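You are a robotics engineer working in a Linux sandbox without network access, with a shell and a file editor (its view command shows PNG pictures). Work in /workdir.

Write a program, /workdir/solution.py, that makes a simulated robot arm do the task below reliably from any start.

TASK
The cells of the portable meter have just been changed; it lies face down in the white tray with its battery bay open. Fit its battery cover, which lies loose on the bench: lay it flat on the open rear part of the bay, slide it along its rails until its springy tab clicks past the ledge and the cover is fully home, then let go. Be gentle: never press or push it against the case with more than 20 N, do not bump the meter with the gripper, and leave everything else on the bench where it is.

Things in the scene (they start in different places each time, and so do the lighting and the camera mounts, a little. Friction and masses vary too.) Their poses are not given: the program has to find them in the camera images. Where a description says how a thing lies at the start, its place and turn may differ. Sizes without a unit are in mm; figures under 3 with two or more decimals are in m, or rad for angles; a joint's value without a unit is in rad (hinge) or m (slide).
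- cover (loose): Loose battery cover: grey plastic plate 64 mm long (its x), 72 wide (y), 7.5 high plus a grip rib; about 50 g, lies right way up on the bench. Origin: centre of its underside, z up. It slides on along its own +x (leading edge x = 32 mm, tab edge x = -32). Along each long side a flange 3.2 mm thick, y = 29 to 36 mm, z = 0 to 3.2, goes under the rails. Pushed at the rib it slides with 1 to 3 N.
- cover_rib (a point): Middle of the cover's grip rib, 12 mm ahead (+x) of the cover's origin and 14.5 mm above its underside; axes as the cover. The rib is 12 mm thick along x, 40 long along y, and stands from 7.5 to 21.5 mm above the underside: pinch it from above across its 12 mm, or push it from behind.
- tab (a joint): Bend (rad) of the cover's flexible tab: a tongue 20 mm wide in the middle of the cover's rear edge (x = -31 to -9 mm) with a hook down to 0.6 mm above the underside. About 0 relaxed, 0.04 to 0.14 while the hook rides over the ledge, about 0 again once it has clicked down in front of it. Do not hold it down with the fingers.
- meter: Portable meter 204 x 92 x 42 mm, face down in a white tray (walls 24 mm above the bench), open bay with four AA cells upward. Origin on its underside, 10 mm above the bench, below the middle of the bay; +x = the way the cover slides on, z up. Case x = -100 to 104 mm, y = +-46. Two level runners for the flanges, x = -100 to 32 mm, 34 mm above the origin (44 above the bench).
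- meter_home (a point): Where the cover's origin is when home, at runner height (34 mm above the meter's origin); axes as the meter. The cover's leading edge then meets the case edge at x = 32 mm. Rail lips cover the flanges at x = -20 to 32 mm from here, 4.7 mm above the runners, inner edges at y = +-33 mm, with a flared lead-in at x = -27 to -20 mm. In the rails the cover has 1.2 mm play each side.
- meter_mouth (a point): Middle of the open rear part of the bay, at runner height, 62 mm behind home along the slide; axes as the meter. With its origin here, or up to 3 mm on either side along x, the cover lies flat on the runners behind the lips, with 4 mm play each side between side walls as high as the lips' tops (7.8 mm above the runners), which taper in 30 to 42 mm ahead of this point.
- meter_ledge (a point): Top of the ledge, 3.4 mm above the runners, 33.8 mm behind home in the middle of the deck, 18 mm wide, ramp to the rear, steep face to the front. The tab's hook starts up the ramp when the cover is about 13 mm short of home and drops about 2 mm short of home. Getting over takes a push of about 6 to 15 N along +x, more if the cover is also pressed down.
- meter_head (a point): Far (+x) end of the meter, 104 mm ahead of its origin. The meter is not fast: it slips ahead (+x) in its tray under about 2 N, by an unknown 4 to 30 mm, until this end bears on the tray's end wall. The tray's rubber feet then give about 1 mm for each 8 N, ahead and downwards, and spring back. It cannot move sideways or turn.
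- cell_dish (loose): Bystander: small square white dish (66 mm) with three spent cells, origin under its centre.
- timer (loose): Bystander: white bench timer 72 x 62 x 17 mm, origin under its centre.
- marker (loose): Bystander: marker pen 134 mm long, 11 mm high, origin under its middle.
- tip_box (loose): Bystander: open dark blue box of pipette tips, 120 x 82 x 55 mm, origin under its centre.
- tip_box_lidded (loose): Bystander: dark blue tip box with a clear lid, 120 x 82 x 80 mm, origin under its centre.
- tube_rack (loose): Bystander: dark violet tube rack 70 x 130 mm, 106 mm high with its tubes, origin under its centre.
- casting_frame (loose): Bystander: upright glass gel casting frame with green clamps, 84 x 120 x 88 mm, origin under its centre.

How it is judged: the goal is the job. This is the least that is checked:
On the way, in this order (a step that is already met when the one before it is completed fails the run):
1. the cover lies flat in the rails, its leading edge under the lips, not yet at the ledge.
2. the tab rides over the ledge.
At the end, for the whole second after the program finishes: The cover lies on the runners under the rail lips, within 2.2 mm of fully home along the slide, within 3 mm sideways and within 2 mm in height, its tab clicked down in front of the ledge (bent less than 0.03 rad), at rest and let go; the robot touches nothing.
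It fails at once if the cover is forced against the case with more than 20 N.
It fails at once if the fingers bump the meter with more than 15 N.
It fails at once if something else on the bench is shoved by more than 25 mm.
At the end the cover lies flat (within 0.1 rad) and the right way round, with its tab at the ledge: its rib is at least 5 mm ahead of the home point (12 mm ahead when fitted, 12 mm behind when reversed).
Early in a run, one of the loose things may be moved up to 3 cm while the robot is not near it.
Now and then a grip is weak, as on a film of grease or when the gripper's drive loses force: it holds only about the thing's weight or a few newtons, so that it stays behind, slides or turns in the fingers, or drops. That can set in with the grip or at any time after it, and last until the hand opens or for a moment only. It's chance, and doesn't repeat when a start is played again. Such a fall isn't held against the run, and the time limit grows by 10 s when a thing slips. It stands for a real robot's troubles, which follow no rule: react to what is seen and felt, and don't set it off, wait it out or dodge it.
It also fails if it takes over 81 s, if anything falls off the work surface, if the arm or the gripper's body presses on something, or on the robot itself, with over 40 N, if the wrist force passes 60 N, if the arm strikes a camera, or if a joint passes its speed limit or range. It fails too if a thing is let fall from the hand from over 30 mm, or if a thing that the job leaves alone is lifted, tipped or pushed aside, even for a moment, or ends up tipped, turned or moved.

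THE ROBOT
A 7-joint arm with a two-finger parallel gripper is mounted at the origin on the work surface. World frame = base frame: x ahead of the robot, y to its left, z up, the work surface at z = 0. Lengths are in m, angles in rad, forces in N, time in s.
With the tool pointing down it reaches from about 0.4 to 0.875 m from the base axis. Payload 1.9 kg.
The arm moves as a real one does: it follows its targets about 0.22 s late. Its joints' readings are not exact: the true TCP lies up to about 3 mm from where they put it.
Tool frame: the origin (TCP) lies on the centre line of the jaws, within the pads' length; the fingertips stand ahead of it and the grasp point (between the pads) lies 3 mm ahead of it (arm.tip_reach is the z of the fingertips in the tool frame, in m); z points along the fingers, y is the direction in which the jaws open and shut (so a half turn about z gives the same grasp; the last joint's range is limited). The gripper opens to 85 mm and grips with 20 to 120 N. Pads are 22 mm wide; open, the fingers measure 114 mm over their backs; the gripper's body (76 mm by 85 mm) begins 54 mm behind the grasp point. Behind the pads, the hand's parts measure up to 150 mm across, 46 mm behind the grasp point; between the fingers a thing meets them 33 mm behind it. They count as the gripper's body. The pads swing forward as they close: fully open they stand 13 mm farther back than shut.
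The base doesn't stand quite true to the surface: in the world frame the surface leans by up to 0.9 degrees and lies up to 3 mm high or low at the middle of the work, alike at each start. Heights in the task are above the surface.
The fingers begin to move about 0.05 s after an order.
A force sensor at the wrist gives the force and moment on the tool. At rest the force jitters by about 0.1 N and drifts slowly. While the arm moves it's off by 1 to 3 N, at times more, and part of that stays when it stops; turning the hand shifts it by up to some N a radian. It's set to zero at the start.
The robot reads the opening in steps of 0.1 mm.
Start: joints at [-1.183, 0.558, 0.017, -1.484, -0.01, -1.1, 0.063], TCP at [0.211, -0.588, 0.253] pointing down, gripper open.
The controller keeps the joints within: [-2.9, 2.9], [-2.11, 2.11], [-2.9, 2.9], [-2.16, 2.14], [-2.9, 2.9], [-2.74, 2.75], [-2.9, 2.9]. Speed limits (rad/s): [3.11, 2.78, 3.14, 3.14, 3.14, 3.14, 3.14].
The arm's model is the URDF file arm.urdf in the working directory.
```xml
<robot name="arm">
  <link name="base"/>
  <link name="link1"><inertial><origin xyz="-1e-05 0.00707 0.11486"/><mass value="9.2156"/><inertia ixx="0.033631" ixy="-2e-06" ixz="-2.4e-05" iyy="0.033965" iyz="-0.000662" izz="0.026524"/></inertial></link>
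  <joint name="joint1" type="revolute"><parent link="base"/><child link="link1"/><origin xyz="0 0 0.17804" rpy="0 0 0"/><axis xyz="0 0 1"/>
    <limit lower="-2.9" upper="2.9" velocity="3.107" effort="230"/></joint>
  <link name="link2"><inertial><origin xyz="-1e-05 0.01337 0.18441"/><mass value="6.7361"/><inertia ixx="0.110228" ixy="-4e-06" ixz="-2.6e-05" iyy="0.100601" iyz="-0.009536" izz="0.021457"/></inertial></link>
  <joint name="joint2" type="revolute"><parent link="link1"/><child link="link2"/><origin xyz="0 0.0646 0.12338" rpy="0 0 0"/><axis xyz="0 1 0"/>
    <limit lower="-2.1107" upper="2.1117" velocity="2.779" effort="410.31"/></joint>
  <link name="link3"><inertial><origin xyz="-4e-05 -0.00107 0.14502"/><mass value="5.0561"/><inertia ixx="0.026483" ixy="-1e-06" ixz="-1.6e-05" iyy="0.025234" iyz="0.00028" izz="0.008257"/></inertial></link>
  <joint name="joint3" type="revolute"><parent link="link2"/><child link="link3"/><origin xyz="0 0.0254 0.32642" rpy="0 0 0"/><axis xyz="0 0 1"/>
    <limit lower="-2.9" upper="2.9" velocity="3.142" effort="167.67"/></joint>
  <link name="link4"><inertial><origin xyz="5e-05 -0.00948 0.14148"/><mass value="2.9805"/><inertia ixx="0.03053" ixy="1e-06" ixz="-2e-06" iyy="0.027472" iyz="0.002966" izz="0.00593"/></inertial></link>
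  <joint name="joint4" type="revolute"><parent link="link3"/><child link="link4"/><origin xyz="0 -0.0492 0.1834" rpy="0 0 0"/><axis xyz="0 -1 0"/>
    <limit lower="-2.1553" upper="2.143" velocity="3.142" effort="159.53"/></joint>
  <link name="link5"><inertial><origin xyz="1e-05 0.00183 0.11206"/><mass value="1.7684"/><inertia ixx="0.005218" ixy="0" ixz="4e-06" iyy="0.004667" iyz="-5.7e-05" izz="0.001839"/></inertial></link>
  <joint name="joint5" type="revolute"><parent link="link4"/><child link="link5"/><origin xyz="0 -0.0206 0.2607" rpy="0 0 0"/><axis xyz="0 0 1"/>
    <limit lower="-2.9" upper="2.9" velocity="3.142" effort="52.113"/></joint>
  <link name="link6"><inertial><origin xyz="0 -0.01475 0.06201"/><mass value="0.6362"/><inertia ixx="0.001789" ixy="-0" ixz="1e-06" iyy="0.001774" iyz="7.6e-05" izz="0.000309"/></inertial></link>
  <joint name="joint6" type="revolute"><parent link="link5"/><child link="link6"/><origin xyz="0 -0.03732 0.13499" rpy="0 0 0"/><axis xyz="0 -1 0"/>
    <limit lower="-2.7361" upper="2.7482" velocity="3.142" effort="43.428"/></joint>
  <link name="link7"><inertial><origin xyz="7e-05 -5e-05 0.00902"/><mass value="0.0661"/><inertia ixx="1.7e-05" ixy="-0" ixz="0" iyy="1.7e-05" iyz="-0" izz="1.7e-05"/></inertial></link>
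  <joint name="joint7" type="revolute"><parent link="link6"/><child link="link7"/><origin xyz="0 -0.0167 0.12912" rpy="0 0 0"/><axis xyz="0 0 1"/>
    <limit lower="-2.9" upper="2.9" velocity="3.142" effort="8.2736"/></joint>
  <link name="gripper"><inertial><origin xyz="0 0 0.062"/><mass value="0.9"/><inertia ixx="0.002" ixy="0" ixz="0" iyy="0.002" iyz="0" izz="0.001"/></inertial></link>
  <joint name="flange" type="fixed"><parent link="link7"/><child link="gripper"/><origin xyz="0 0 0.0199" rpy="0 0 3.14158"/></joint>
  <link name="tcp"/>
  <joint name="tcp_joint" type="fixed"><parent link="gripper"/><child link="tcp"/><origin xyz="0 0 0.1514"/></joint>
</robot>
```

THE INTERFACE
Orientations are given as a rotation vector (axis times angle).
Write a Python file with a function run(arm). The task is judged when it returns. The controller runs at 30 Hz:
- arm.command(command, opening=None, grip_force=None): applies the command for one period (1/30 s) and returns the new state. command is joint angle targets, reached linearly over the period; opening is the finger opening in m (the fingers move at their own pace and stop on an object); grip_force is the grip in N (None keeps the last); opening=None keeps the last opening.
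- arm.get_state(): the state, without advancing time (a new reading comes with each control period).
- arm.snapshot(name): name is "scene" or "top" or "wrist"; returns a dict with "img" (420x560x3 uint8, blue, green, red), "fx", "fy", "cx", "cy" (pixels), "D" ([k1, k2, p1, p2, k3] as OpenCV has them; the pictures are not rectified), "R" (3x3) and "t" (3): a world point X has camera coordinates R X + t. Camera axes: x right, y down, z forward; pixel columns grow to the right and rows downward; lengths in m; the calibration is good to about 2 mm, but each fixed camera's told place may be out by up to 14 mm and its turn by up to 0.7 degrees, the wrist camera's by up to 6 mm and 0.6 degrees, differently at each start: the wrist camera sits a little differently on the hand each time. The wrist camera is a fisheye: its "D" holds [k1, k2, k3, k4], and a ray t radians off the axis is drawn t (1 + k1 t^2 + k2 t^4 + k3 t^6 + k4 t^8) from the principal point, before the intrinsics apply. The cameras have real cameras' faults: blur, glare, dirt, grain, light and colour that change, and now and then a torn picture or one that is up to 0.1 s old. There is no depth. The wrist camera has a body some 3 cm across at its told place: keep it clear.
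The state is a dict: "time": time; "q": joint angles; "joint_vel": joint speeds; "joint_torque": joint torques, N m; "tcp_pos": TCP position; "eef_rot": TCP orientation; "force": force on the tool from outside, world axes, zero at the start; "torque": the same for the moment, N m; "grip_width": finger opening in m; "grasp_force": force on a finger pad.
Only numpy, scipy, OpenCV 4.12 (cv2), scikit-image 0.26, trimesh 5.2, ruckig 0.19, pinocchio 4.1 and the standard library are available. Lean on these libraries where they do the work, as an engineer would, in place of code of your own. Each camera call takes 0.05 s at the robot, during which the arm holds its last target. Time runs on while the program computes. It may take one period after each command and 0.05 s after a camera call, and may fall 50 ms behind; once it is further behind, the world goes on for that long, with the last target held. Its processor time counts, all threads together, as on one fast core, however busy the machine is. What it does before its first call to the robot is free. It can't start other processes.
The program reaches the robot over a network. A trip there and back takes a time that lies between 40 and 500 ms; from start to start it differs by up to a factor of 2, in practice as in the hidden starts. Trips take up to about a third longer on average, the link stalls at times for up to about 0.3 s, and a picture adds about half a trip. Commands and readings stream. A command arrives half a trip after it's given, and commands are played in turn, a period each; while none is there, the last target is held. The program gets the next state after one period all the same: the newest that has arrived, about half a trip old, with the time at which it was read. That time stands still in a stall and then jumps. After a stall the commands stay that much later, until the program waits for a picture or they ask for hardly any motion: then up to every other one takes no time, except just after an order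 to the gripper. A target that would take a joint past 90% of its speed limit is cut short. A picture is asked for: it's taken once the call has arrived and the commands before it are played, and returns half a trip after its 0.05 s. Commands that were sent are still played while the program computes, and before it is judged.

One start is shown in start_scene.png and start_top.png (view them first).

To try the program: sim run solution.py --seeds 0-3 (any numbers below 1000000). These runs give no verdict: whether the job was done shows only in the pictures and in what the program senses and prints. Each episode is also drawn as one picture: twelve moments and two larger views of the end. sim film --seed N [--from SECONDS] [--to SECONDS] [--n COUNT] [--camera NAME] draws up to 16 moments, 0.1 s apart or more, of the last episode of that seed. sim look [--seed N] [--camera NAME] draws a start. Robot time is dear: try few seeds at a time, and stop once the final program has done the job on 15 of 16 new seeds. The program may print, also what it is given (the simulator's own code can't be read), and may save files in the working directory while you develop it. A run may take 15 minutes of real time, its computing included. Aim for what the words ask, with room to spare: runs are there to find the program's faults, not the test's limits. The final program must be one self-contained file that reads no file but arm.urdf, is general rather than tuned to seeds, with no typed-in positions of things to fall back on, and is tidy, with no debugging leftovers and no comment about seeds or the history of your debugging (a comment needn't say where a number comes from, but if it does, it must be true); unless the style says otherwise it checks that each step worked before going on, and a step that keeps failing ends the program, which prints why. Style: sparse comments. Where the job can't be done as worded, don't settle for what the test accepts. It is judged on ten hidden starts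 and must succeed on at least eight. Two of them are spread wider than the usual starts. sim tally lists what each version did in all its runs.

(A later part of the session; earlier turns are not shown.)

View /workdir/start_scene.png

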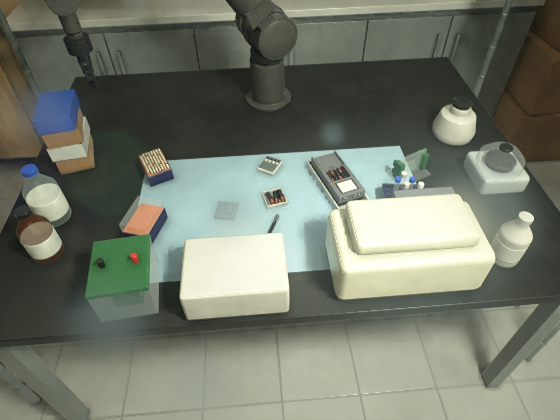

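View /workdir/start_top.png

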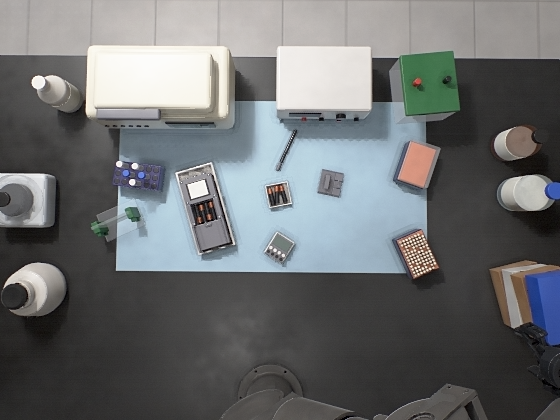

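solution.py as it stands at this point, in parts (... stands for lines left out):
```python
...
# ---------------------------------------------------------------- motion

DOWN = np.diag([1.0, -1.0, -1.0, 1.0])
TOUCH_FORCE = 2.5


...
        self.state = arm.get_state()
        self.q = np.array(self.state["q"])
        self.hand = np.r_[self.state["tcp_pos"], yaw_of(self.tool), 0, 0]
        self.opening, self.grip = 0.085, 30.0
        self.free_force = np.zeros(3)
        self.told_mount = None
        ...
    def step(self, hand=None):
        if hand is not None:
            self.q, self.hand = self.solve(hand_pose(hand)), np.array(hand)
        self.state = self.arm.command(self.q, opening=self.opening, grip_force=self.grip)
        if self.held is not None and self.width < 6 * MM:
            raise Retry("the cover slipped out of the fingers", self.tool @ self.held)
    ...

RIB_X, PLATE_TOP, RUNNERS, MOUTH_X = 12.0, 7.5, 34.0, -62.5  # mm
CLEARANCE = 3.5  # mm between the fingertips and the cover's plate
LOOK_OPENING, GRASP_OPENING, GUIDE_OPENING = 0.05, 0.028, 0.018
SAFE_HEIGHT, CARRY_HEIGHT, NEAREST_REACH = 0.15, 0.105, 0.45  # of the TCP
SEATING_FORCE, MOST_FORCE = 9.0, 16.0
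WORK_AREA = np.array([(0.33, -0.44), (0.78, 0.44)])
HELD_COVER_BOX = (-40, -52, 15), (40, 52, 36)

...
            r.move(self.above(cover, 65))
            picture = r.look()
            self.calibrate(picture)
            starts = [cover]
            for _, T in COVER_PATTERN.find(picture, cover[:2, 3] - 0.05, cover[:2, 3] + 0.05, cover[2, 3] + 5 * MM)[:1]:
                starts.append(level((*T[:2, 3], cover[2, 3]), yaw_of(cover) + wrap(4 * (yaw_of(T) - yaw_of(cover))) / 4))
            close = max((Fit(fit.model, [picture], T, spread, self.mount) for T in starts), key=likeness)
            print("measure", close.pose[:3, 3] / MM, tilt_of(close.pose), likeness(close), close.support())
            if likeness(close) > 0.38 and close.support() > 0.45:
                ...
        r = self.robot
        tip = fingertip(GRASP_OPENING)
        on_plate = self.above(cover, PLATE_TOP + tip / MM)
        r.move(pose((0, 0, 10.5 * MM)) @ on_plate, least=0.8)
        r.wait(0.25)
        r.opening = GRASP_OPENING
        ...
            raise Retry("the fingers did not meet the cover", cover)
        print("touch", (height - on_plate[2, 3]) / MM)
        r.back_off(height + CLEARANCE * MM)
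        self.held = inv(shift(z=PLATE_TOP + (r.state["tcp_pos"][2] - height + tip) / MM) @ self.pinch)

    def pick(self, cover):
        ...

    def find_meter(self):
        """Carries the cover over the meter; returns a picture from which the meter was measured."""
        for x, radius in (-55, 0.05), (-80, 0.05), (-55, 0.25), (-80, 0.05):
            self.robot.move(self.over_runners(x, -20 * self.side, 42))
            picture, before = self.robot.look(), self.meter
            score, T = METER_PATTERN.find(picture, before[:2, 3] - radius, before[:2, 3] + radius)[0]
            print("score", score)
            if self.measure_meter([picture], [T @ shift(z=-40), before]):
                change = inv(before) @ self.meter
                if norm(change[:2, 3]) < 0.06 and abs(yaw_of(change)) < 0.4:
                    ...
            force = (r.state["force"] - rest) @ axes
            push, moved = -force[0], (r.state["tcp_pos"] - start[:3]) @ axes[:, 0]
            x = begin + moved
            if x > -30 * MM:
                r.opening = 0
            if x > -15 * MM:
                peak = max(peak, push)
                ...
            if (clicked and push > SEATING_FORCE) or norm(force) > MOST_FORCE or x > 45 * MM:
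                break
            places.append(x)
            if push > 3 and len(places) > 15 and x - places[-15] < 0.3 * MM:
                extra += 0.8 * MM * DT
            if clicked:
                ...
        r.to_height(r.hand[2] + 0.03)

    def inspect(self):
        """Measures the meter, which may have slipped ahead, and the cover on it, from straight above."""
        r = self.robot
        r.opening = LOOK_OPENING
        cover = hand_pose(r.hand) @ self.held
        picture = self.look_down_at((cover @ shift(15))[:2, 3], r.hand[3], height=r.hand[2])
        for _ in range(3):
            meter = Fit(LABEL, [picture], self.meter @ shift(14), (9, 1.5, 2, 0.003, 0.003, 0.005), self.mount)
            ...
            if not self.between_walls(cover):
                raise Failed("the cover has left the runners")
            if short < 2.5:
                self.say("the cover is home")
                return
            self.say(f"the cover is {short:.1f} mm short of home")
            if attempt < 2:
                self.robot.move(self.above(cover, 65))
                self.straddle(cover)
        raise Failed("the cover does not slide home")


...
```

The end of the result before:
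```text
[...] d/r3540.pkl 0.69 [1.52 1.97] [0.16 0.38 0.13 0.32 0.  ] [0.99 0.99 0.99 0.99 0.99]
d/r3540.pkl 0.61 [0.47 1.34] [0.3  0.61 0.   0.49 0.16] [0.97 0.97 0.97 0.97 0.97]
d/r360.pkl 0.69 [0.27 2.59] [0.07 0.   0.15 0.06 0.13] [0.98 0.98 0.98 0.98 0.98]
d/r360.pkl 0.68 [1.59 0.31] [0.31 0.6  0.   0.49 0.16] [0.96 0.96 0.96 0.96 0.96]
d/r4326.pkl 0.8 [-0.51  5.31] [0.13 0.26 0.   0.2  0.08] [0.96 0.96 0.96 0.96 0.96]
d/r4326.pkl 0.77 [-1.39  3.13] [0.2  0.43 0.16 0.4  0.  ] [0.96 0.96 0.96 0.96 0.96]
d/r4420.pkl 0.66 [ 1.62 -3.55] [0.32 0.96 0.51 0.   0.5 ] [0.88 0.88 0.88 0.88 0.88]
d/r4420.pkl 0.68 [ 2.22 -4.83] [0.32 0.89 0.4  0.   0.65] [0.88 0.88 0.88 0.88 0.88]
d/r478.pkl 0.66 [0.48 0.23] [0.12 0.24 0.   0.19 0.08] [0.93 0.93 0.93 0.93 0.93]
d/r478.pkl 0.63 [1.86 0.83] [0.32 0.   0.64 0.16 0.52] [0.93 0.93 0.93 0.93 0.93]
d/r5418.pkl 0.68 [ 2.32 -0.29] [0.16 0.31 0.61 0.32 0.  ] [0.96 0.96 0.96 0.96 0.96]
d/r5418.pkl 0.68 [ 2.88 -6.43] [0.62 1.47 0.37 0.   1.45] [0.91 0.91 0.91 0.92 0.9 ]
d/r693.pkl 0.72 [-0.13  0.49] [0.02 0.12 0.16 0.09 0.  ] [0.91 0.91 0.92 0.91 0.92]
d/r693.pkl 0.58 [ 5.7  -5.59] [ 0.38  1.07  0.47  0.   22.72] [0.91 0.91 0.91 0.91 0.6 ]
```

```bash
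cd /workdir; python - <<'E'
s=open('part2.py').read()
def rep(a,b):
    global s
    assert a in s,a
    s=s.replace(a,b)
rep("[T @ shift(z=-40), before]","[before] + [T @ shift(x, 0, -40) for x in (-12, 0, 12)]")
rep("        for x, radius in (-55","        for back, radius in (-55");rep("self.over_runners(x, -20","self.over_runners(back, -20")
rep("        r.move(pose((0, 0, 10.5","        r.opening = DESCENT_OPENING\n        r.move(pose((0, 0, 10.5")
rep("LOOK_OPENING, GRASP_OPENING, GUIDE_OPENING = 0.05, 0.028","LOOK_OPENING, DESCENT_OPENING, GRASP_OPENING, GUIDE_OPENING = 0.05, 0.04, 0.028")
rep("(cover @ shift(15))[:2, 3]","(cover @ shift(15, 30 * self.side))[:2, 3]")
rep("on it, from straight above.","on it, from above.")
rep('self.say("the cover is home")','self.say(f"the cover is home, measured {short:.1f} mm from its stop")')
rep('''            if attempt < 2:
                self.robot.move(self.above(cover, 65))
                self.straddle(cover)
''','''            if attempt == 2 or self.robot.state["time"] > LAST_PUSH_TIME:
                break
            self.robot.move(self.above(cover, 65))
            self.straddle(cover)
''')
rep("WORK_AREA = np","LAST_PUSH_TIME = 66.0\nWORK_AREA = np")
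rep("            score, T = METER_PATTERN.find(picture, before","            _, T = METER_PATTERN.find(picture, before");rep('            print("score", score)\n','')
rep('''            starts = [cover]
            for _, T in COVER_PATTERN.find(picture, cover[:2, 3] - 0.05, cover[:2, 3] + 0.05, cover[2, 3] + 5 * MM)[:1]:
                starts.append(level((*T[:2, 3], cover[2, 3]), yaw_of(cover) + wrap(4 * (yaw_of(T) - yaw_of(cover))) / 4))
''','''            place, z, yaw = cover[:2, 3], cover[2, 3], yaw_of(cover)
            starts = [cover] + [level((*T[:2, 3], z), yaw + wrap(4 * (yaw_of(T) - yaw)) / 4)
                                for _, T in COVER_PATTERN.find(picture, place - 0.05, place + 0.05, z + 5 * MM)[:1]]
''')
rep('''        self.held = inv(shift(z=PLATE_TOP + (r.state["tcp_pos"][2] - height + tip) / MM) @ self.pinch)''','''        rise = r.state["tcp_pos"][2] - height
        self.held = inv(shift(z=PLATE_TOP + (tip + rise) / MM) @ self.pinch)''')
rep('''        self.opening, self.grip = 0.085, 30.0''','''        self.opening = 0.085''');rep("grip_force=self.grip","grip_force=GRIP_FORCE");rep("TOUCH_FORCE = 2.5","TOUCH_FORCE, GRIP_FORCE = 2.5, 30.0")
rep('''            if x > -30 * MM:
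''','''            if x > -30 * MM:  # in the rails; the pinch keeps the cover flat while the tab climbs the ledge
''')
rep('''            if push > 3 and len''','''            # A stall earns a slowly growing lead, and so more force.
            if push > 3 and len''')
open('part2.py','w').write(s)
E
cat > mk.sh <<'E'
cat part1.py part2.py rec.py > dev.py
cat part1.py part2.py | grep -vP '^\s+print\((?!f"\{self.robot)' > solution.py
E
sh mk.sh; awk 'length>120' solution.py; cat solution.py
```

```bash
cd /workdir; sed -n '/^class Job/,$p' solution.py | head -230
```

```text
        return cv2.remap(self.raw if raw else self.img, uv.astype(np.float32), None, cv2.INTER_LINEAR, borderMode=cv2.BORDER_REPLICATE)
"""Fits the meter's battery cover: pick it by the rib, lay it in the mouth, slide it home by feel."""
import copy

import cv2
import numpy as np
import pinocchio as pin
from scipy import fft
from scipy.ndimage import gaussian_filter1d
from scipy.optimize import least_squares
from skimage.feature import peak_local_max

cv2.setNumThreads(1)
inv, norm = np.linalg.inv, np.linalg.norm
MM = 1e-3
DT = 1 / 30


class Failed(Exception):
    """The job cannot go on."""


class Retry(Exception):
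    """The cover has to be looked for and picked up again."""


def pose(p=(0, 0, 0), rotvec=(0, 0, 0)):
    T = np.eye(4)
    T[:3, :3] = pin.exp3(np.array(rotvec, float))
    T[:3, 3] = p
    return T


def level(p, yaw):
    return pose(p, (0, 0, yaw))


def shift(x=0.0, y=0.0, z=0.0):
    return pose(np.array([x, y, z]) * MM)


def apply(T, X):
    return np.asarray(X) @ T[:3, :3].T + T[:3, 3]


def yaw_of(T):
    return np.arctan2(T[1, 0], T[0, 0])


def tilt_of(T):
    return np.arccos(min(abs(T[2, 2]), 1))


def levelled(T):
    """Drops a tilt that is too small to be measured."""
    return T if tilt_of(T) > 0.1 else level(T[:3, 3], yaw_of(T)) @ np.diag([1, *[np.sign(T[2, 2])] * 2, 1])


def wrap(a):
    return (a + np.pi) % (2 * np.pi) - np.pi


# ---------------------------------------------------------------- vision

class Picture:
    def __init__(self, shot):
        self.raw = shot["img"].astype(np.float32)
        self.img = -100 * np.log(264 - self.raw)  # stretches washed-out highlights
        self.focal = np.array([shot["fx"], shot["fy"]])
        self.centre = np.array([shot["cx"], shot["cy"]])
        self.D = np.ravel(shot["D"])
        extrinsic = np.eye(4)
        extrinsic[:3, :3], extrinsic[:3, 3] = shot["R"], shot["t"]
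        self.camera = inv(extrinsic)
        self.tool, self.boxes = None, []  # wrist pictures: the tool's pose, and what hides things (tool frame)

    def masked(self, boxes):
        other = copy.copy(self)
        other.boxes = boxes
        return other

    def project(self, P):
        """Pixels of points given in camera coordinates."""
        k = self.D
        if len(k) == 4:
            r = np.hypot(P[..., :1], P[..., 1:2]) + 1e-12
            t = np.arctan2(r, P[..., 2:])
            xy = P[..., :2] / r * t * np.polyval([*k[::-1], 1], t * t)
        else:
            xy = P[..., :2] / P[..., 2:]
            xy = xy * np.polyval([k[4], k[1], k[0], 1], (xy * xy).sum(-1, keepdims=True))
        return xy * self.focal + self.centre

    def sample(self, uv, raw=False):
        return cv2.remap(self.raw if raw else self.img, uv.astype(np.float32), None, cv2.INTER_LINEAR, borderMode=cv2.BORDER_REPLICATE)


CELL = 3.0  # mm per pixel of the rectified pictures
BLUE, ORANGE, EDGES = range(3)


def channels(img):
    blue, orange = img[..., 0], img[..., 2] - img[..., 0]
    return blue, orange, np.hypot(*np.gradient(blue))


class Pattern:
    """Coarse finder: mean correlation of a few windows of a painted top view, over all places and turns."""

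    def __init__(self, ground, patches, windows, yaws, height):
        self.yaws, self.height = yaws, height
        self.half = int(max(np.hypot(max(-x0, x1), y) for _, x0, x1, y in windows) / CELL) + 1
        size = 3 * (2 * self.half + 1)
        u, v = np.meshgrid(*[(np.arange(size) - size // 2) * CELL / 3] * 2)
        self.turns = []
        for a in yaws:
            x, y = u * np.cos(a) + v * np.sin(a), v * np.cos(a) - u * np.sin(a)
            img = np.full(x.shape + (3,), ground, np.float32)
            for x0, x1, y0, y1, colour in patches:
                img[(x > x0) & (x < x1) & (y > y0) & (y < y1)] = colour
            drawn = channels(cv2.GaussianBlur(img, (0, 0), 2.5)[1::3, 1::3])
            parts = []
            for channel, x0, x1, y1 in windows:
                mask = ((x > x0) & (x < x1) & (abs(y) < y1))[1::3, 1::3]
                template = (drawn[channel] - drawn[channel][mask].mean()) * mask
                template /= np.linalg.norm(template) * np.sqrt(mask.sum())
                parts.append((channel, np.float32(mask / mask.sum()), template))
            self.turns.append(parts)

    def find(self, picture, low, high, height=None):
        """[(score, pose)] within a box of the bench, best first."""
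        z = self.height if height is None else height
        pad, step = self.half, CELL * MM
        x, y = np.meshgrid(*[np.arange(a - pad * step, b + pad * step, step) for a, b in zip(low, high)])
        uv = picture.project(apply(inv(picture.camera), np.dstack([x, y, np.full_like(x, z)])))
        planes = [p - p.mean() for p in channels(cv2.GaussianBlur(picture.sample(uv), (0, 0), 0.5))]
        shape = [fft.next_fast_len(n, real=True) for n in x.shape]
        spectra = [fft.rfft2([p, p, p * p], shape) for p in planes]
        rows, columns = np.subtract(x.shape, 2 * pad)
        scores = np.zeros((len(self.turns), rows, columns))
        for score, parts in zip(scores, self.turns):
            for channel, mask, template in parts:
                kernels = fft.rfft2([template, mask], shape).conj()[[0, 1, 1]]
                product, mean, square = fft.irfft2(spectra[channel] * kernels, shape)[:, :rows, :columns]
                match = product / np.sqrt(np.maximum(square - mean ** 2, 0) + 1)
                score += (abs(match) if channel == ORANGE else match) / len(parts)
        peaks = peak_local_max(scores.max(0), min_distance=12, num_peaks=4, exclude_border=False)
        return [(scores[:, j, i].max(),
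                 level((x[0, i + pad], y[j + pad, 0], z), self.yaws[scores[:, j, i].argmax()])) for j, i in peaks]


CELL_CAPS = [(x, x + 15, y - 6, y + 6, (50, 100, 190)) for x, y in ((-23, 22), (8, 7.5), (-23, -7.5), (8, -22))]
METER_PATTERN = Pattern(130, [(-28, 32, -33, 33, 45), (41, 93, -30, 30, 80), (45, 89, -26, 26, 240)] + CELL_CAPS,
                        [(BLUE, -42, 42, 41), (ORANGE, -30, 30, 32), (BLUE, 36, 99, 36), (EDGES, -42, 99, 36)],
                        np.radians(np.arange(0, 360, 8)), 50 * MM)
COVER_PATTERN = Pattern((215, 195, 175), [(-34, 34, -34, 34, 125)],
                        [(channel, -45, 45, 45) for channel in (BLUE, ORANGE, EDGES)],
                        np.radians(np.arange(0, 90, 6)), 5 * MM)

DARKER, LIGHTER, EITHER, GROOVE = range(4)  # how the inner side of an edge looks against the outer


def edge(a, b, outward, look, drop=0.0, piece=7.0):
    """Rows of (point, half piece, outward, look, drop). Where its side face shows, the edge lies `drop` lower."""
    a, b = np.array(a, float), np.array(b, float)
    n = max(1, round(np.linalg.norm(b - a) / piece))
    return [[*(a + (b - a) * (i + 0.5) / n) * MM, *(b - a) / (2 * n) * MM, *outward, look, drop * MM] for i in range(n)]


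def across(x, y, z, sign, look, **options):
    return edge((x, -y, z), (x, y, z), (sign, 0, 0), look, **options)


def along(x0, x1, y, z, look, **options):
    return [row for s in (1, -1) for row in edge((x0, s * y, z), (x1, s * y, z), (0, s, 0), look, **options)]


def rectangle(x0, x1, y, z, look):
    return across(x0, y - 2, z, -1, look) + across(x1, y - 2, z, 1, look) + along(x0 + 2, x1 - 2, y, z, look)


LABEL = np.array(rectangle(45.2, 88.6, 26, 43.7, LIGHTER) + rectangle(41.3, 92.5, 30.1, 43.7, DARKER))
METER = np.vstack([LABEL, across(32, 30, 42, 1, DARKER), along(-18, 30, 33, 41.8, DARKER)])
MARKINGS = rectangle(6, 18, 20, 21.5, LIGHTER) + along(-30, -11, 10.5, 7.5, GROOVE, piece=5)


def cover_ends(look):
    return across(32, 28, 7.5, 1, look, drop=3.5) + [
        row for s in (1, -1) for row in edge((-32, 13 * s, 7.5), (-32, 30 * s, 7.5), (-1, 0, 0), look, 3.5, 5.5)]


COVER_ON_MAT = np.array(MARKINGS + cover_ends(DARKER) + along(-30, 30, 36, 3.2, DARKER, drop=3.2))
COVER_ON_CASE = np.array(MARKINGS + cover_ends(EITHER) + along(-30, 30, 31.3, 7.5, LIGHTER))


class Scan:
    """Edge strength across each piece of a model at T (camera frame), up to `reach` pixels to either side."""

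    def __init__(self, picture, T, model, reach, seen):
        point, half, outward, look, drop = model[:, :3].copy(), model[:, 3:6], model[:, 6:9], model[:, 9], model[:, 10]
        point[:, 2] -= drop * (((inv(T)[:3, 3] - point) * outward).sum(1) > 0)
        uv, tip, out = (picture.project(apply(T, point + d)) for d in (0, half, outward * MM))
        normal = (tip - uv)[:, ::-1] * [1, -1]
        normal *= (np.sign(((out - uv) * normal).sum(1)) / norm(normal, axis=1))[:, None]
        s = np.arange(-2 * reach - 4, 2 * reach + 5) / 2
        lines = [picture.sample((uv + k * (tip - uv))[:, None] + s[:, None] * normal[:, None], raw=True)
                 for k in np.linspace(-0.9, 0.9, 7)]
        profile = gaussian_filter1d(np.mean(lines, 0) @ [0.5, 0.4, 0.1], 1.0, axis=1)
        step = profile[:, 5:-1] - profile[:, 1:-5]
        groove = 2 * (np.minimum(profile[:, 6:], profile[:, :-6]) - profile[:, 3:-3])
        response = np.choose(look.astype(int)[:, None], [step, -step, abs(step), groove])
        before, here, after = response[:, :-2], response[:, 1:-1], response[:, 2:]
        peaks = np.maximum(here, 0) * (here > before) * (here >= after) * seen[:, None]
        s = s[4:-4]
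        i = np.arange(len(model)), (peaks * np.exp(-(s / 1.5) ** 2)).argmax(1)
        subpixel = 0.25 * (after[i] - before[i]) / np.maximum(2 * here[i] - before[i] - after[i], 1e-6)
        self.picture, self.point, self.normal, self.centre = picture, point, normal, (uv * normal).sum(1)
        self.nearest = s[i[1]] + np.clip(subpixel, -0.25, 0.25)
        self.clarity = np.tanh(peaks[i] / 12)
        self.votes = 3.8 * gaussian_filter1d(np.tanh(peaks / 12), 1.5, axis=1, mode="constant")

    def offsets(self, T):
        """How many pixels outwards each piece moves if the model is at T instead."""
        return (self.picture.project(apply(T, self.point)) * self.normal).sum(1) - self.centre

    def score(self, offsets):
        width = self.votes.shape[1]
        index = np.clip(np.rint(2 * offsets).astype(int) + width // 2, 0, width - 1)
        return self.votes[np.arange(len(self.point)), index].sum(-1)


def visible(eye, points, boxes):
    """Which points none of the boxes (low corner, high corner, in mm) hides from the eye."""
    t = (np.reshape(boxes, (-1, 2, 1, 3)) * MM - eye) / (points - eye + 1e-12)
    enter, leave = t.min(1).max(-1), t.max(1).min(-1)
    return ~((enter < leave) & (enter < 1) & (leave > 0)).any(0)


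def fingertip(opening):
    """How far the fingertips stand ahead of the TCP."""
    return (22 - 13 * (opening / 0.085) ** 2.5) * MM


def pad_edges(opening):
    """The outline of the pads' inner faces as the wrist camera sees it, in the tool frame."""
    tip, rows = fingertip(opening) / MM, []
    for s in 1, -1:
        y = s * (opening / 2 / MM + 0.25)
        rows += edge((-9, y, tip), (9, y, tip), (0, -s, 0), DARKER, piece=4)
        rows += edge((-11, y, tip - 2), (-11, y, tip - 24), (0, -s, 0), DARKER, piece=6)
    return np.array(rows)


def hand_boxes(opening):
    inner, tip = opening / 2 / MM, fingertip(opening) / MM
    half = [((-14, inner - 2, -60), (14, inner + 15, tip + 1)), ((-22, min(inner, 12) - 3, -90), (22, 78, tip - 34))]
    return half + [((a[0], -b[1], a[2]), (b[0], -a[1], b[2])) for a, b in half]


class Fit:
    """Fits an edge model to wrist pictures: a vote over place and turn, then robust least squares.

    `spread` is the guess's standard deviation (mm along, rad about the thing's axes).
    A held thing's pose is in the tool frame."""

    def __init__(self, model, pictures, guess, spread, mount, held=False):
        scale = np.array(spread) * [MM, MM, MM, 1, 1, 1]
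        tools = [np.eye(4) if held else inv(p.tool) for p in pictures]
        views = [inv(mount) @ tool for tool in tools]

        bloom = 0.4 * np.choose(model[:, 9].astype(int), [-1, 1, 0, 0])  # pixels by which light areas may swell

        def posed(x):
            return guess @ pose(x[:3] * scale[:3], x[3:6] * scale[3:])

        def scan(x, reach):
            self.seen = np.array([visible(mount[:3, 3], apply(tool @ posed(x), model[:, :3]), p.boxes)
                                  for p, tool in zip(pictures, tools)])
            return [Scan(p, view @ posed(x), model, reach, seen) for p, view, seen in zip(pictures, views, self.seen)]

        def misses(x):
            T = posed(x)
            return np.array([s.offsets(view @ T) + x[6] * bloom - s.nearest for s, view in zip(scans, views)])

        def residuals(x):
            r = (misses(x) * clarity / 0.5).ravel()
            return np.r_[np.sign(r) * np.sqrt(np.log1p(r * r)), x]

        scans = scan(np.zeros(6), 24)
        effects = np.array([[s.offsets(view @ posed(x)) for x in np.eye(6)] for s, view in zip(scans, views)])
        counts = np.minimum(np.ceil(3 * abs(effects).max((0, 2))).astype(int), 16) * [1, 1, 0, 0, 0, 1]
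        trials = np.stack(np.meshgrid(*[np.arange(-n, n + 1) * 2.5 / max(n, 1) for n in counts]), -1).reshape(-1, 6)
        votes = sum(s.score(trials @ effect) for s, effect in zip(scans, effects))
        x = np.r_[trials[(votes - 0.5 * (trials ** 2).sum(1)).argmax()], 0]
        for reach in 3, 2, 2:
            scans = scan(x, reach)
            clarity = np.array([s.clarity for s in scans])
            x = least_squares(residuals, x, ftol=1e-3, max_nfev=10).x
        self.model, self.pose = model, posed(x)
        self.found = clarity * np.exp(-(misses(x) / 0.9) ** 2)

    def support(self, pieces=None):
        """Share of the visible pieces (of the first `pieces`) that were found in place, in the worst picture."""
        return (self.found[:, :pieces].sum(1) / np.maximum(self.seen[:, :pieces].sum(1), 6)).min()


# ---------------------------------------------------------------- motion

DOWN = np.diag([1.0, -1.0, -1.0, 1.0])
TOUCH_FORCE, GRIP_FORCE = 2.5, 30.0


def hand_pose(v):
    """Tool pose of a hand vector: place, unwrapped yaw, and lean about the world's x and y."""
    return pose(v[:3], (v[4], v[5], 0)) @ level((0, 0, 0), v[3]) @ DOWN


class Robot:
    def __init__(self, arm):
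        self.model = pin.buildModelFromUrdf("arm.urdf")
        self.data = self.model.createData()
        self.frame = self.model.getFrameId("tcp")
        self.arm = arm
        self.state = arm.get_state()
        self.q = np.array(self.state["q"])
        self.hand = np.r_[self.state["tcp_pos"], yaw_of(self.tool), 0, 0]
        self.opening = 0.085
        self.free_force = np.zeros(3)
        self.told_mount = None
        self.held = None  # pose in the tool frame of what is being carried

    @property
    def tool(self):
        return pose(self.state["tcp_pos"], self.state["eef_rot"])

    @property
    def width(self):
        return self.state["grip_width"]

    @property
    def touching(self):
        return self.state["force"][2] - self.free_force[2] > TOUCH_FORCE
< truncated lines 343-490 >
...ge(3):
            picture = Picture(self.arm.snapshot("top"))
            score, meter = METER_PATTERN.find(picture, *WORK_AREA)[0]
            if score > 0.52:
                break
        self.meter = meter @ shift(z=-40)
        covers = [T for _, T in COVER_PATTERN.find(picture, *WORK_AREA) if norm(T[:2, 3] - meter[:2, 3]) > 0.08]
        self.robot.look(0)
        self.mount = self.robot.told_mount
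        return covers

    def look_down_at(self, place, yaw, height=SAFE_HEIGHT, via=None):
        T = level((*place, height), yaw) @ DOWN @ pose(-self.mount[:3, 3] * [1, 1, 0])
        T[:2, 3] *= max(1, NEAREST_REACH / norm(T[:2, 3]))
        self.robot.move(T, 0.4, via)
        return self.robot.look()

    def recognise(self, picture, guess, radius, fallen):
        """The best fit of the cover near a guess, or None. A fallen cover may lie askew, or on the meter."""
        place = guess[:2, 3]
        spread = (4, 4, 12, 0.1, 0.1, 0.05) if fallen else (3, 3, 5, 0.01, 0.01, 0.04)
        fits = []
        for score, T in COVER_PATTERN.find(picture, place - radius, place + radius)[:2]:
            turns = sorted((Fit(COVER_ON_MAT, [picture], T @ level((0, 0, -5 * MM), k * np.pi / 2), spread, self.mount)
                            for k in range(4)), key=likeness)
            if score > 0.25 and likeness(turns[3]) > likeness(turns[2]) + 0.15:
                fits.append(turns[3])
        if fallen and np.all(abs(self.offset(guess)[:2]) < (160, 100)):
            self.measure_meter([picture], [self.meter])
            start = level((*place, self.meter[2, 3] + (RUNNERS + 4) * MM), yaw_of(guess))
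            fits += [Fit(COVER_ON_CASE, [picture], start @ shift(x, y), (7, 7, 5, 0.06, 0.06, 0.1), self.mount)
                     for x in (-25, 0, 25) for y in (-25, 0, 25)]
        return max((f for f in fits if likeness(f) > (0.56 if fallen else 0.48)), key=likeness, default=None)

    def find_cover(self, guesses, fallen):
        """Looks at each guess from a safe height, then at the whole bench."""
        r = self.robot
        r.opening = LOOK_OPENING
        guesses, searched = list(guesses[:3]), False
        while guesses:
            guess = guesses.pop(0)
            place, via = guess[:2, 3], None
            if r.hand[2] > 0.22:
                # The first sweep keeps close to the base, inside the tall things around the mat.
                middle = (r.hand[:2] + place) / 2
                via = (*middle * (2 * 0.49 / norm(middle) - 1), r.hand[2])
            yaw = r.hand[3] if fallen and abs(r.hand[3]) < 2 else np.arctan2(place[1], place[0])
            for turn, height in (0, SAFE_HEIGHT), (-0.6 * np.sign(yaw), SAFE_HEIGHT - 0.012):
                picture = self.look_down_at(place, yaw + turn, height, None if turn else via)
                self.calibrate(picture)
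                fit = self.recognise(picture, guess, 0.14 if fallen else 0.07, fallen)
                if fit:
                    return fit
            if not guesses and not searched:
                searched = True
                picture = self.look_down_at(WORK_AREA.mean(0), 0, height=0.2)
                guesses = [T for _, T in COVER_PATTERN.find(picture, *WORK_AREA)[:3]]
        raise Failed("the cover cannot be found")

    def above(self, cover, height):
        return levelled(cover) @ shift(z=height) @ self.pinch

    def calibrate(self, picture):
        """Corrects the camera's place on the hand from the clearest sight of the pads so far."""
        told = self.robot.told_mount
        fit = Fit(pad_edges(self.robot.width), [picture.masked([])], np.eye(4), (4, 3, 3, 0, 0, 0), told, held=True)
        if fit.support() > self.mount_support:
            self.mount, self.mount_support = inv(fit.pose) @ told, fit.support()

    def measure_cover(self, fit, fallen):
        """Turns the hand over the rib and measures the cover again from close by, as it may have been moved."""
        r, cover = self.robot, fit.pose
        # The grasp with the least turn, unless that puts the camera near the instruments behind the work area.
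        self.side = 1 if np.sin(r.hand[3] - yaw_of(cover)) > 0 else -1
        if (cover @ self.pinch @ self.mount)[0, 3] > max(WORK_AREA[1, 0] - 0.06, cover[0, 3] + 0.01):
            self.side *= -1
        r.move(level((*cover[:2, 3], 0.135), yaw_of(cover)) @ self.pinch)
        spread = (5, 5, 8, 0.1, 0.1, 0.03) if fallen else (5, 5, 5, 0.01, 0.01, 0.03)
        for _ in range(3):
            r.move(self.above(cover, 65))
            picture = r.look()
            self.calibrate(picture)
            place, z, yaw = cover[:2, 3], cover[2, 3], yaw_of(cover)
            starts = [cover] + [level((*T[:2, 3], z), yaw + wrap(4 * (yaw_of(T) - yaw)) / 4)
                                for _, T in COVER_PATTERN.find(picture, place - 0.05, place + 0.05, z + 5 * MM)[:1]]
            close = max((Fit(fit.model, [picture], T, spread, self.mount) for T in starts), key=likeness)
            if likeness(close) > 0.38 and close.support() > 0.45:
                change, cover = inv(cover) @ close.pose, close.pose
                if norm(change[:2, 3]) < 0.025:
                    return cover
        raise Retry("the cover is not as it first seemed", cover)

    def straddle(self, cover):
        """Puts the fingers on either side of the rib, just clear of the plate, whose height is found by touch."""
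        r = self.robot
        tip = fingertip(GRASP_OPENING)
        on_plate = self.above(cover, PLATE_TOP + tip / MM)
        r.opening = DESCENT_OPENING
        r.move(pose((0, 0, 10.5 * MM)) @ on_plate, least=0.8)
        r.wait(0.25)
        r.opening = GRASP_OPENING
        height = r.touch_down(23 * MM, lead=1.3 * MM)
        if height is None:
            raise Retry("the fingers did not meet the cover", cover)
        r.back_off(height + CLEARANCE * MM)
        rise = r.state["tcp_pos"][2] - height
        self.held = inv(shift(z=PLATE_TOP + (tip + rise) / MM) @ self.pinch)

    def pick(self, cover):
        r = self.robot
        r.set_opening(0)
        if not 0.008 < r.width < 0.015:
            raise Retry("the fingers did not close on the rib", cover)
        r.held = self.held
        r.to_height(max(CARRY_HEIGHT, r.hand[2] + 0.03))
        self.track_held(r.look(0.2), COVER_ON_CASE if cover[2, 3] > 0.025 else COVER_ON_MAT)

    def track_held(self, picture, model):
        """Measures the cover in the fingers, allowing for a slide or a turn if that fits clearly better."""
        firm, loose = (Fit(model, [picture], self.held, spread, self.mount, held=True)
                       for spread in ((0.7, 2, 0.7, 0.01, 0.005, 0.005), (1, 5, 4, 0.15, 0.03, 0.01)))
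        fit = loose if loose.support() > firm.support() + 0.2 else firm
        if fit.support() > 0.35:
            self.held = self.robot.held = levelled(fit.pose)

    def measure_meter(self, pictures, guesses):
        if self.robot.held is not None:
            pictures = [p.masked(p.boxes + [HELD_COVER_BOX]) for p in pictures]
        fit = max((Fit(METER, pictures, T, (8, 6, 6, 0.01, 0.01, 0.04), self.mount) for T in guesses), key=Fit.support)
        if fit.support() > 0.55:
            self.meter, self.meter_known = level(fit.pose[:3, 3], yaw_of(fit.pose)), True
        return fit.support() > 0.55

    def over_runners(self, x, y, z):
        """The tool pose that puts the held cover at this place above the runners."""
        return self.meter @ shift(x, y, RUNNERS + z) @ inv(self.held)

    def find_meter(self):
        """Carries the cover over the meter; returns a picture from which the meter was measured."""
        for back, radius in (-55, 0.05), (-80, 0.05), (-55, 0.25), (-80, 0.05):
            self.robot.move(self.over_runners(back, -20 * self.side, 42))
            picture, before = self.robot.look(), self.meter
            _, T = METER_PATTERN.find(picture, before[:2, 3] - radius, before[:2, 3] + radius)[0]
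            if self.measure_meter([picture], [before] + [T @ shift(x, 0, -40) for x in (-12, 0, 12)]):
                change = inv(before) @ self.meter
                if norm(change[:2, 3]) < 0.06 and abs(yaw_of(change)) < 0.4:
                    return picture
        raise Failed("the meter cannot be made out")

    def lay(self):
        r = self.robot
        pictures = [self.find_meter()]
        r.move(self.over_runners(MOUTH_X, 0, 22))
        for _ in range(3):
            picture = r.look()
            self.track_held(picture, COVER_ON_CASE)
            if self.measure_meter(pictures + [picture], [self.meter]):
                break
            pictures = []
        else:
            raise Failed("the meter cannot be made out from above its mouth")
        r.move(self.over_runners(MOUTH_X, 0, 19))
        height = r.touch_down(30 * MM, lead=2.4 * MM)
        if height is None:
            raise Failed("the cover did not meet the runners")
        cover, r.held = r.tool @ self.held, None
        r.set_opening(GUIDE_OPENING)
        fit = Fit(COVER_ON_CASE, [r.look(0)], cover, (1.5, 2, 1, 0.02, 0.01, 0.02), self.mount)
        askew_in_hand = tilt_of(self.held) > 0.05 or self.held[2, 3] > 0.037
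        if askew_in_hand or self.offset(cover)[2] > 6 or not self.between_walls(fit.pose):
            raise Retry("the cover may not lie flat on the runners", cover)
        if r.touching:
            r.back_off(height + CLEARANCE * MM)

    def offset(self, cover):
        """The cover's place from home, in mm along the meter's axes."""
        return apply(inv(self.meter), cover[:3, 3]) / MM - (0, 0, RUNNERS)

    def between_walls(self, cover):
        x, y, _ = self.offset(cover)
        turn = abs(wrap(yaw_of(cover) - yaw_of(self.meter)))
        return self.meter_known and x > -68 and abs(y) < 4.2 and turn < 0.1

    def slide(self, trust_click):
        """Nudges the free cover into the rails, which centre it, then pinches it and pushes until it stops hard.

        The target leads the reported place by a few mm only, which bounds the force however late the reports are."""
        r = self.robot
        axes = self.meter[:3, :3]
        rest = r.settle(tolerance=2 * MM)
        start = r.hand.copy()
        begin = self.offset(r.tool @ self.held)[0] * MM
        r.opening = GUIDE_OPENING
        target, peak, clicked, extra, places = np.zeros(3), 0.0, False, 0.0, []
        for _ in range(int(30 / DT)):
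            force = (r.state["force"] - rest) @ axes
            push, moved = -force[0], (r.state["tcp_pos"] - start[:3]) @ axes[:, 0]
            x = begin + moved
            if x > -30 * MM:  # in the rails; the pinch keeps the cover flat while the tab climbs the ledge
                r.opening = 0
            if x > -15 * MM:
                peak = max(peak, push)
                clicked |= trust_click and peak > 4 and push < 0.4 * peak
            if (clicked and push > SEATING_FORCE) or norm(force) > MOST_FORCE or x > 45 * MM:
                break
            places.append(x)
            # A stall earns a slowly growing lead, and so more force.
            if push > 3 and len(places) > 15 and x - places[-15] < 0.3 * MM:
                extra += 0.8 * MM * DT
            if clicked:
                lead, speed = 2.8 * MM, 0.005
            elif push > 3.5 or peak > 3.5:
                lead, speed = 3.3 * MM, 0.005
            else:
                lead, speed = (8 * MM, 0.016) if x < -22 * MM else (5 * MM, 0.009)
            target[0] = min(target[0] + speed * DT, moved + lead + extra)
            target[1:] += 0.15 * MM * DT * (force[1:] - np.clip(force[1:], (-1.5, -1), (1.5, 3.5)))
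            r.step(start + np.r_[axes @ target, 0, 0, 0])
        self.say(f"pushed to {push:.1f} N, {'after' if clicked else 'without'} a clear click")
        self.let_go()

    def let_go(self):
        """Opens slowly, or the tray would spring back and throw the cover towards the ledge."""
        r = self.robot
        r.step(np.r_[r.state["tcp_pos"], r.hand[3:]])
        for r.opening in np.linspace(r.width - MM, 0.024, 36):
            r.step()
        r.wait(0.15)
        r.to_height(r.hand[2] + 0.03)

    def inspect(self):
        """Measures the meter, which may have slipped ahead, and the cover on it, from above."""
        r = self.robot
        r.opening = LOOK_OPENING
        cover = hand_pose(r.hand) @ self.held
        picture = self.look_down_at((cover @ shift(15, 30 * self.side))[:2, 3], r.hand[3], height=r.hand[2])
        for _ in range(3):
            meter = Fit(LABEL, [picture], self.meter @ shift(14), (9, 1.5, 2, 0.003, 0.003, 0.005), self.mount)
            places = -2, apply(inv(meter.pose), cover[:3, 3])[0] / MM - 3, MOUTH_X
            fit = max((Fit(COVER_ON_CASE, [picture], meter.pose @ shift(x, 0, RUNNERS), (3, 1.5, 1, 0.01, 0.01, 0.01),
                           self.mount) for x in places), key=likeness)
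            if meter.support() > 0.5 and fit.support() > 0.35:
                self.meter = level(meter.pose[:3, 3], yaw_of(meter.pose))
                return fit.pose
            picture = r.look(0)
        raise Failed("the cover cannot be made out on the meter")

    def bring_cover(self):
        """Ends with the cover on the runners and the fingers on either side of its rib."""
        r = self.robot
        guesses, fallen = self.survey(), False
        for _ in range(4):
            try:
                cover = self.measure_cover(self.find_cover(guesses, fallen), fallen)
                self.straddle(cover)
                if not (self.between_walls(cover) and self.offset(cover)[0] < -57):
                    self.pick(cover)
                    self.lay()
                return
            except Retry as retry:
                why, last_seen = retry.args
                self.say(why)
                guesses, fallen, r.held = [last_seen], True, None
                if r.width > 6 * MM:
                    r.set_opening(GRASP_OPENING)
                r.to_height(max(r.hand[2], 0.135))
        raise Failed("the cover could not be brought to the meter")

    def run(self):
        self.bring_cover()
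        self.say("the cover lies on the runners")
        for attempt in range(3):
            self.slide(trust_click=attempt == 0)
            cover = self.inspect()
            short = -self.offset(cover)[0]
            if not self.between_walls(cover):
                raise Failed("the cover has left the runners")
            if short < 2.5:
                self.say(f"the cover is home, measured {short:.1f} mm from its stop")
                return
            self.say(f"the cover is {short:.1f} mm short of home")
            if attempt == 2 or self.robot.state["time"] > LAST_PUSH_TIME:
                break
            self.robot.move(self.above(cover, 65))
            self.straddle(cover)
        raise Failed("the cover does not slide home")


def run(arm):
    job = Job(arm)
    try:
        job.run()
    except (Failed, Retry) as error:
        job.say(f"giving up: {error.args[0]}")
```

```text
class Job:
    def __init__(self, arm):
        self.arm, self.robot = arm, Robot(arm)
        self.mount = None  # the wrist camera's pose in the tool frame
        self.mount_support = 0.45
        self.meter, self.meter_known = None, False
        self.side = 1  # the cover's side (y) on which the camera is
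        self.held = None  # the cover's pose in the tool frame

    def say(self, text):
        print(f"{self.robot.state['time']:5.1f} s  {text}")

    @property
    def pinch(self):
        """The tool's pose at the rib, in the cover's frame and at the height of its underside."""
        return shift(RIB_X) @ level((0, 0, 0), self.side * np.pi / 2) @ DOWN

    def survey(self):
        """Places the meter roughly from the top camera; returns the likely poses of the cover, best first."""
        for _ in range(3):
            picture = Picture(self.arm.snapshot("top"))
            score, meter = METER_PATTERN.find(picture, *WORK_AREA)[0]
            if score > 0.52:
                break
        self.meter = meter @ shift(z=-40)
        covers = [T for _, T in COVER_PATTERN.find(picture, *WORK_AREA) if norm(T[:2, 3] - meter[:2, 3]) > 0.08]
        self.robot.look(0)
        self.mount = self.robot.told_mount
        return covers

    def look_down_at(self, place, yaw, height=SAFE_HEIGHT, via=None):
        T = level((*place, height), yaw) @ DOWN @ pose(-self.mount[:3, 3] * [1, 1, 0])
        T[:2, 3] *= max(1, NEAREST_REACH / norm(T[:2, 3]))
        self.robot.move(T, 0.4, via)
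        return self.robot.look()

    def recognise(self, picture, guess, radius, fallen):
        """The best fit of the cover near a guess, or None. A fallen cover may lie askew, or on the meter."""
        place = guess[:2, 3]
        spread = (4, 4, 12, 0.1, 0.1, 0.05) if fallen else (3, 3, 5, 0.01, 0.01, 0.04)
        fits = []
        for score, T in COVER_PATTERN.find(picture, place - radius, place + radius)[:2]:
            turns = sorted((Fit(COVER_ON_MAT, [picture], T @ level((0, 0, -5 * MM), k * np.pi / 2), spread, self.mount)
                            for k in range(4)), key=likeness)
            if score > 0.25 and likeness(turns[3]) > likeness(turns[2]) + 0.15:
                fits.append(turns[3])
        if fallen and np.all(abs(self.offset(guess)[:2]) < (160, 100)):
            self.measure_meter([picture], [self.meter])
            start = level((*place, self.meter[2, 3] + (RUNNERS + 4) * MM), yaw_of(guess))
            fits += [Fit(COVER_ON_CASE, [picture], start @ shift(x, y), (7, 7, 5, 0.06, 0.06, 0.1), self.mount)
                     for x in (-25, 0, 25) for y in (-25, 0, 25)]
        return max((f for f in fits if likeness(f) > (0.56 if fallen else 0.48)), key=likeness, default=None)

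    def find_cover(self, guesses, fallen):
        """Looks at each guess from a safe height, then at the whole bench."""
        r = self.robot
        r.opening = LOOK_OPENING
        guesses, searched = list(guesses[:3]), False
        while guesses:
            guess = guesses.pop(0)
            place, via = guess[:2, 3], None
            if r.hand[2] > 0.22:
                # The first sweep keeps close to the base, inside the tall things around the mat.
                middle = (r.hand[:2] + place) / 2
                via = (*middle * (2 * 0.49 / norm(middle) - 1), r.hand[2])
            yaw = r.hand[3] if fallen and abs(r.hand[3]) < 2 else np.arctan2(place[1], place[0])
            for turn, height in (0, SAFE_HEIGHT), (-0.6 * np.sign(yaw), SAFE_HEIGHT - 0.012):
                picture = self.look_down_at(place, yaw + turn, height, None if turn else via)
                self.calibrate(picture)
                fit = self.recognise(picture, guess, 0.14 if fallen else 0.07, fallen)
                if fit:
                    return fit
            if not guesses and not searched:
                searched = True
                picture = self.look_down_at(WORK_AREA.mean(0), 0, height=0.2)
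                guesses = [T for _, T in COVER_PATTERN.find(picture, *WORK_AREA)[:3]]
        raise Failed("the cover cannot be found")

    def above(self, cover, height):
        return levelled(cover) @ shift(z=height) @ self.pinch

    def calibrate(self, picture):
        """Corrects the camera's place on the hand from the clearest sight of the pads so far."""
        told = self.robot.told_mount
        fit = Fit(pad_edges(self.robot.width), [picture.masked([])], np.eye(4), (4, 3, 3, 0, 0, 0), told, held=True)
        if fit.support() > self.mount_support:
            self.mount, self.mount_support = inv(fit.pose) @ told, fit.support()

    def measure_cover(self, fit, fallen):
        """Turns the hand over the rib and measures the cover again from close by, as it may have been moved."""
        r, cover = self.robot, fit.pose
        # The grasp with the least turn, unless that puts the camera near the instruments behind the work area.
        self.side = 1 if np.sin(r.hand[3] - yaw_of(cover)) > 0 else -1
        if (cover @ self.pinch @ self.mount)[0, 3] > max(WORK_AREA[1, 0] - 0.06, cover[0, 3] + 0.01):
            self.side *= -1
        r.move(level((*cover[:2, 3], 0.135), yaw_of(cover)) @ self.pinch)
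        spread = (5, 5, 8, 0.1, 0.1, 0.03) if fallen else (5, 5, 5, 0.01, 0.01, 0.03)
        for _ in range(3):
            r.move(self.above(cover, 65))
            picture = r.look()
            self.calibrate(picture)
            place, z, yaw = cover[:2, 3], cover[2, 3], yaw_of(cover)
            starts = [cover] + [level((*T[:2, 3], z), yaw + wrap(4 * (yaw_of(T) - yaw)) / 4)
                                for _, T in COVER_PATTERN.find(picture, place - 0.05, place + 0.05, z + 5 * MM)[:1]]
            close = max((Fit(fit.model, [picture], T, spread, self.mount) for T in starts), key=likeness)
            if likeness(close) > 0.38 and close.support() > 0.45:
                change, cover = inv(cover) @ close.pose, close.pose
                if norm(change[:2, 3]) < 0.025:
                    return cover
        raise Retry("the cover is not as it first seemed", cover)

    def straddle(self, cover):
        """Puts the fingers on either side of the rib, just clear of the plate, whose height is found by touch."""
        r = self.robot
        tip = fingertip(GRASP_OPENING)
        on_plate = self.above(cover, PLATE_TOP + tip / MM)
        r.opening = DESCENT_OPENING
        r.move(pose((0, 0, 10.5 * MM)) @ on_plate, least=0.8)
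        r.wait(0.25)
        r.opening = GRASP_OPENING
        height = r.touch_down(23 * MM, lead=1.3 * MM)
        if height is None:
            raise Retry("the fingers did not meet the cover", cover)
        r.back_off(height + CLEARANCE * MM)
        rise = r.state["tcp_pos"][2] - height
        self.held = inv(shift(z=PLATE_TOP + (tip + rise) / MM) @ self.pinch)

    def pick(self, cover):
        r = self.robot
        r.set_opening(0)
        if not 0.008 < r.width < 0.015:
            raise Retry("the fingers did not close on the rib", cover)
        r.held = self.held
        r.to_height(max(CARRY_HEIGHT, r.hand[2] + 0.03))
        self.track_held(r.look(0.2), COVER_ON_CASE if cover[2, 3] > 0.025 else COVER_ON_MAT)

    def track_held(self, picture, model):
        """Measures the cover in the fingers, allowing for a slide or a turn if that fits clearly better."""
        firm, loose = (Fit(model, [picture], self.held, spread, self.mount, held=True)
                       for spread in ((0.7, 2, 0.7, 0.01, 0.005, 0.005), (1, 5, 4, 0.15, 0.03, 0.01)))
        fit = loose if loose.support() > firm.support() + 0.2 else firm
        if fit.support() > 0.35:
            self.held = self.robot.held = levelled(fit.pose)

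    def measure_meter(self, pictures, guesses):
        if self.robot.held is not None:
            pictures = [p.masked(p.boxes + [HELD_COVER_BOX]) for p in pictures]
        fit = max((Fit(METER, pictures, T, (8, 6, 6, 0.01, 0.01, 0.04), self.mount) for T in guesses), key=Fit.support)
        if fit.support() > 0.55:
            self.meter, self.meter_known = level(fit.pose[:3, 3], yaw_of(fit.pose)), True
        return fit.support() > 0.55

    def over_runners(self, x, y, z):
        """The tool pose that puts the held cover at this place above the runners."""
        return self.meter @ shift(x, y, RUNNERS + z) @ inv(self.held)

    def find_meter(self):
        """Carries the cover over the meter; returns a picture from which the meter was measured."""
        for back, radius in (-55, 0.05), (-80, 0.05), (-55, 0.25), (-80, 0.05):
            self.robot.move(self.over_runners(back, -20 * self.side, 42))
            picture, before = self.robot.look(), self.meter
            _, T = METER_PATTERN.find(picture, before[:2, 3] - radius, before[:2, 3] + radius)[0]
            if self.measure_meter([picture], [before] + [T @ shift(x, 0, -40) for x in (-12, 0, 12)]):
                change = inv(before) @ self.meter
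                if norm(change[:2, 3]) < 0.06 and abs(yaw_of(change)) < 0.4:
                    return picture
        raise Failed("the meter cannot be made out")

    def lay(self):
        r = self.robot
        pictures = [self.find_meter()]
        r.move(self.over_runners(MOUTH_X, 0, 22))
        for _ in range(3):
            picture = r.look()
            self.track_held(picture, COVER_ON_CASE)
            if self.measure_meter(pictures + [picture], [self.meter]):
                break
            pictures = []
        else:
            raise Failed("the meter cannot be made out from above its mouth")
        r.move(self.over_runners(MOUTH_X, 0, 19))
        height = r.touch_down(30 * MM, lead=2.4 * MM)
        if height is None:
            raise Failed("the cover did not meet the runners")
        cover, r.held = r.tool @ self.held, None
        r.set_opening(GUIDE_OPENING)
        fit = Fit(COVER_ON_CASE, [r.look(0)], cover, (1.5, 2, 1, 0.02, 0.01, 0.02), self.mount)
        askew_in_hand = tilt_of(self.held) > 0.05 or self.held[2, 3] > 0.037
        if askew_in_hand or self.offset(cover)[2] > 6 or not self.between_walls(fit.pose):
            raise Retry("the cover may not lie flat on the runners", cover)
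        if r.touching:
            r.back_off(height + CLEARANCE * MM)

    def offset(self, cover):
        """The cover's place from home, in mm along the meter's axes."""
        return apply(inv(self.meter), cover[:3, 3]) / MM - (0, 0, RUNNERS)

    def between_walls(self, cover):
        x, y, _ = self.offset(cover)
        turn = abs(wrap(yaw_of(cover) - yaw_of(self.meter)))
        return self.meter_known and x > -68 and abs(y) < 4.2 and turn < 0.1

    def slide(self, trust_click):
        """Nudges the free cover into the rails, which centre it, then pinches it and pushes until it stops hard.

        The target leads the reported place by a few mm only, which bounds the force however late the reports are."""
        r = self.robot
        axes = self.meter[:3, :3]
        rest = r.settle(tolerance=2 * MM)
        start = r.hand.copy()
        begin = self.offset(r.tool @ self.held)[0] * MM
        r.opening = GUIDE_OPENING
        target, peak, clicked, extra, places = np.zeros(3), 0.0, False, 0.0, []
        for _ in range(int(30 / DT)):
            force = (r.state["force"] - rest) @ axes
            push, moved = -force[0], (r.state["tcp_pos"] - start[:3]) @ axes[:, 0]
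            x = begin + moved
            if x > -30 * MM:  # in the rails; the pinch keeps the cover flat while the tab climbs the ledge
                r.opening = 0
            if x > -15 * MM:
                peak = max(peak, push)
                clicked |= trust_click and peak > 4 and push < 0.4 * peak
            if (clicked and push > SEATING_FORCE) or norm(force) > MOST_FORCE or x > 45 * MM:
                break
            places.append(x)
            # A stall earns a slowly growing lead, and so more force.
            if push > 3 and len(places) > 15 and x - places[-15] < 0.3 * MM:
                extra += 0.8 * MM * DT
            if clicked:
                lead, speed = 2.8 * MM, 0.005
```

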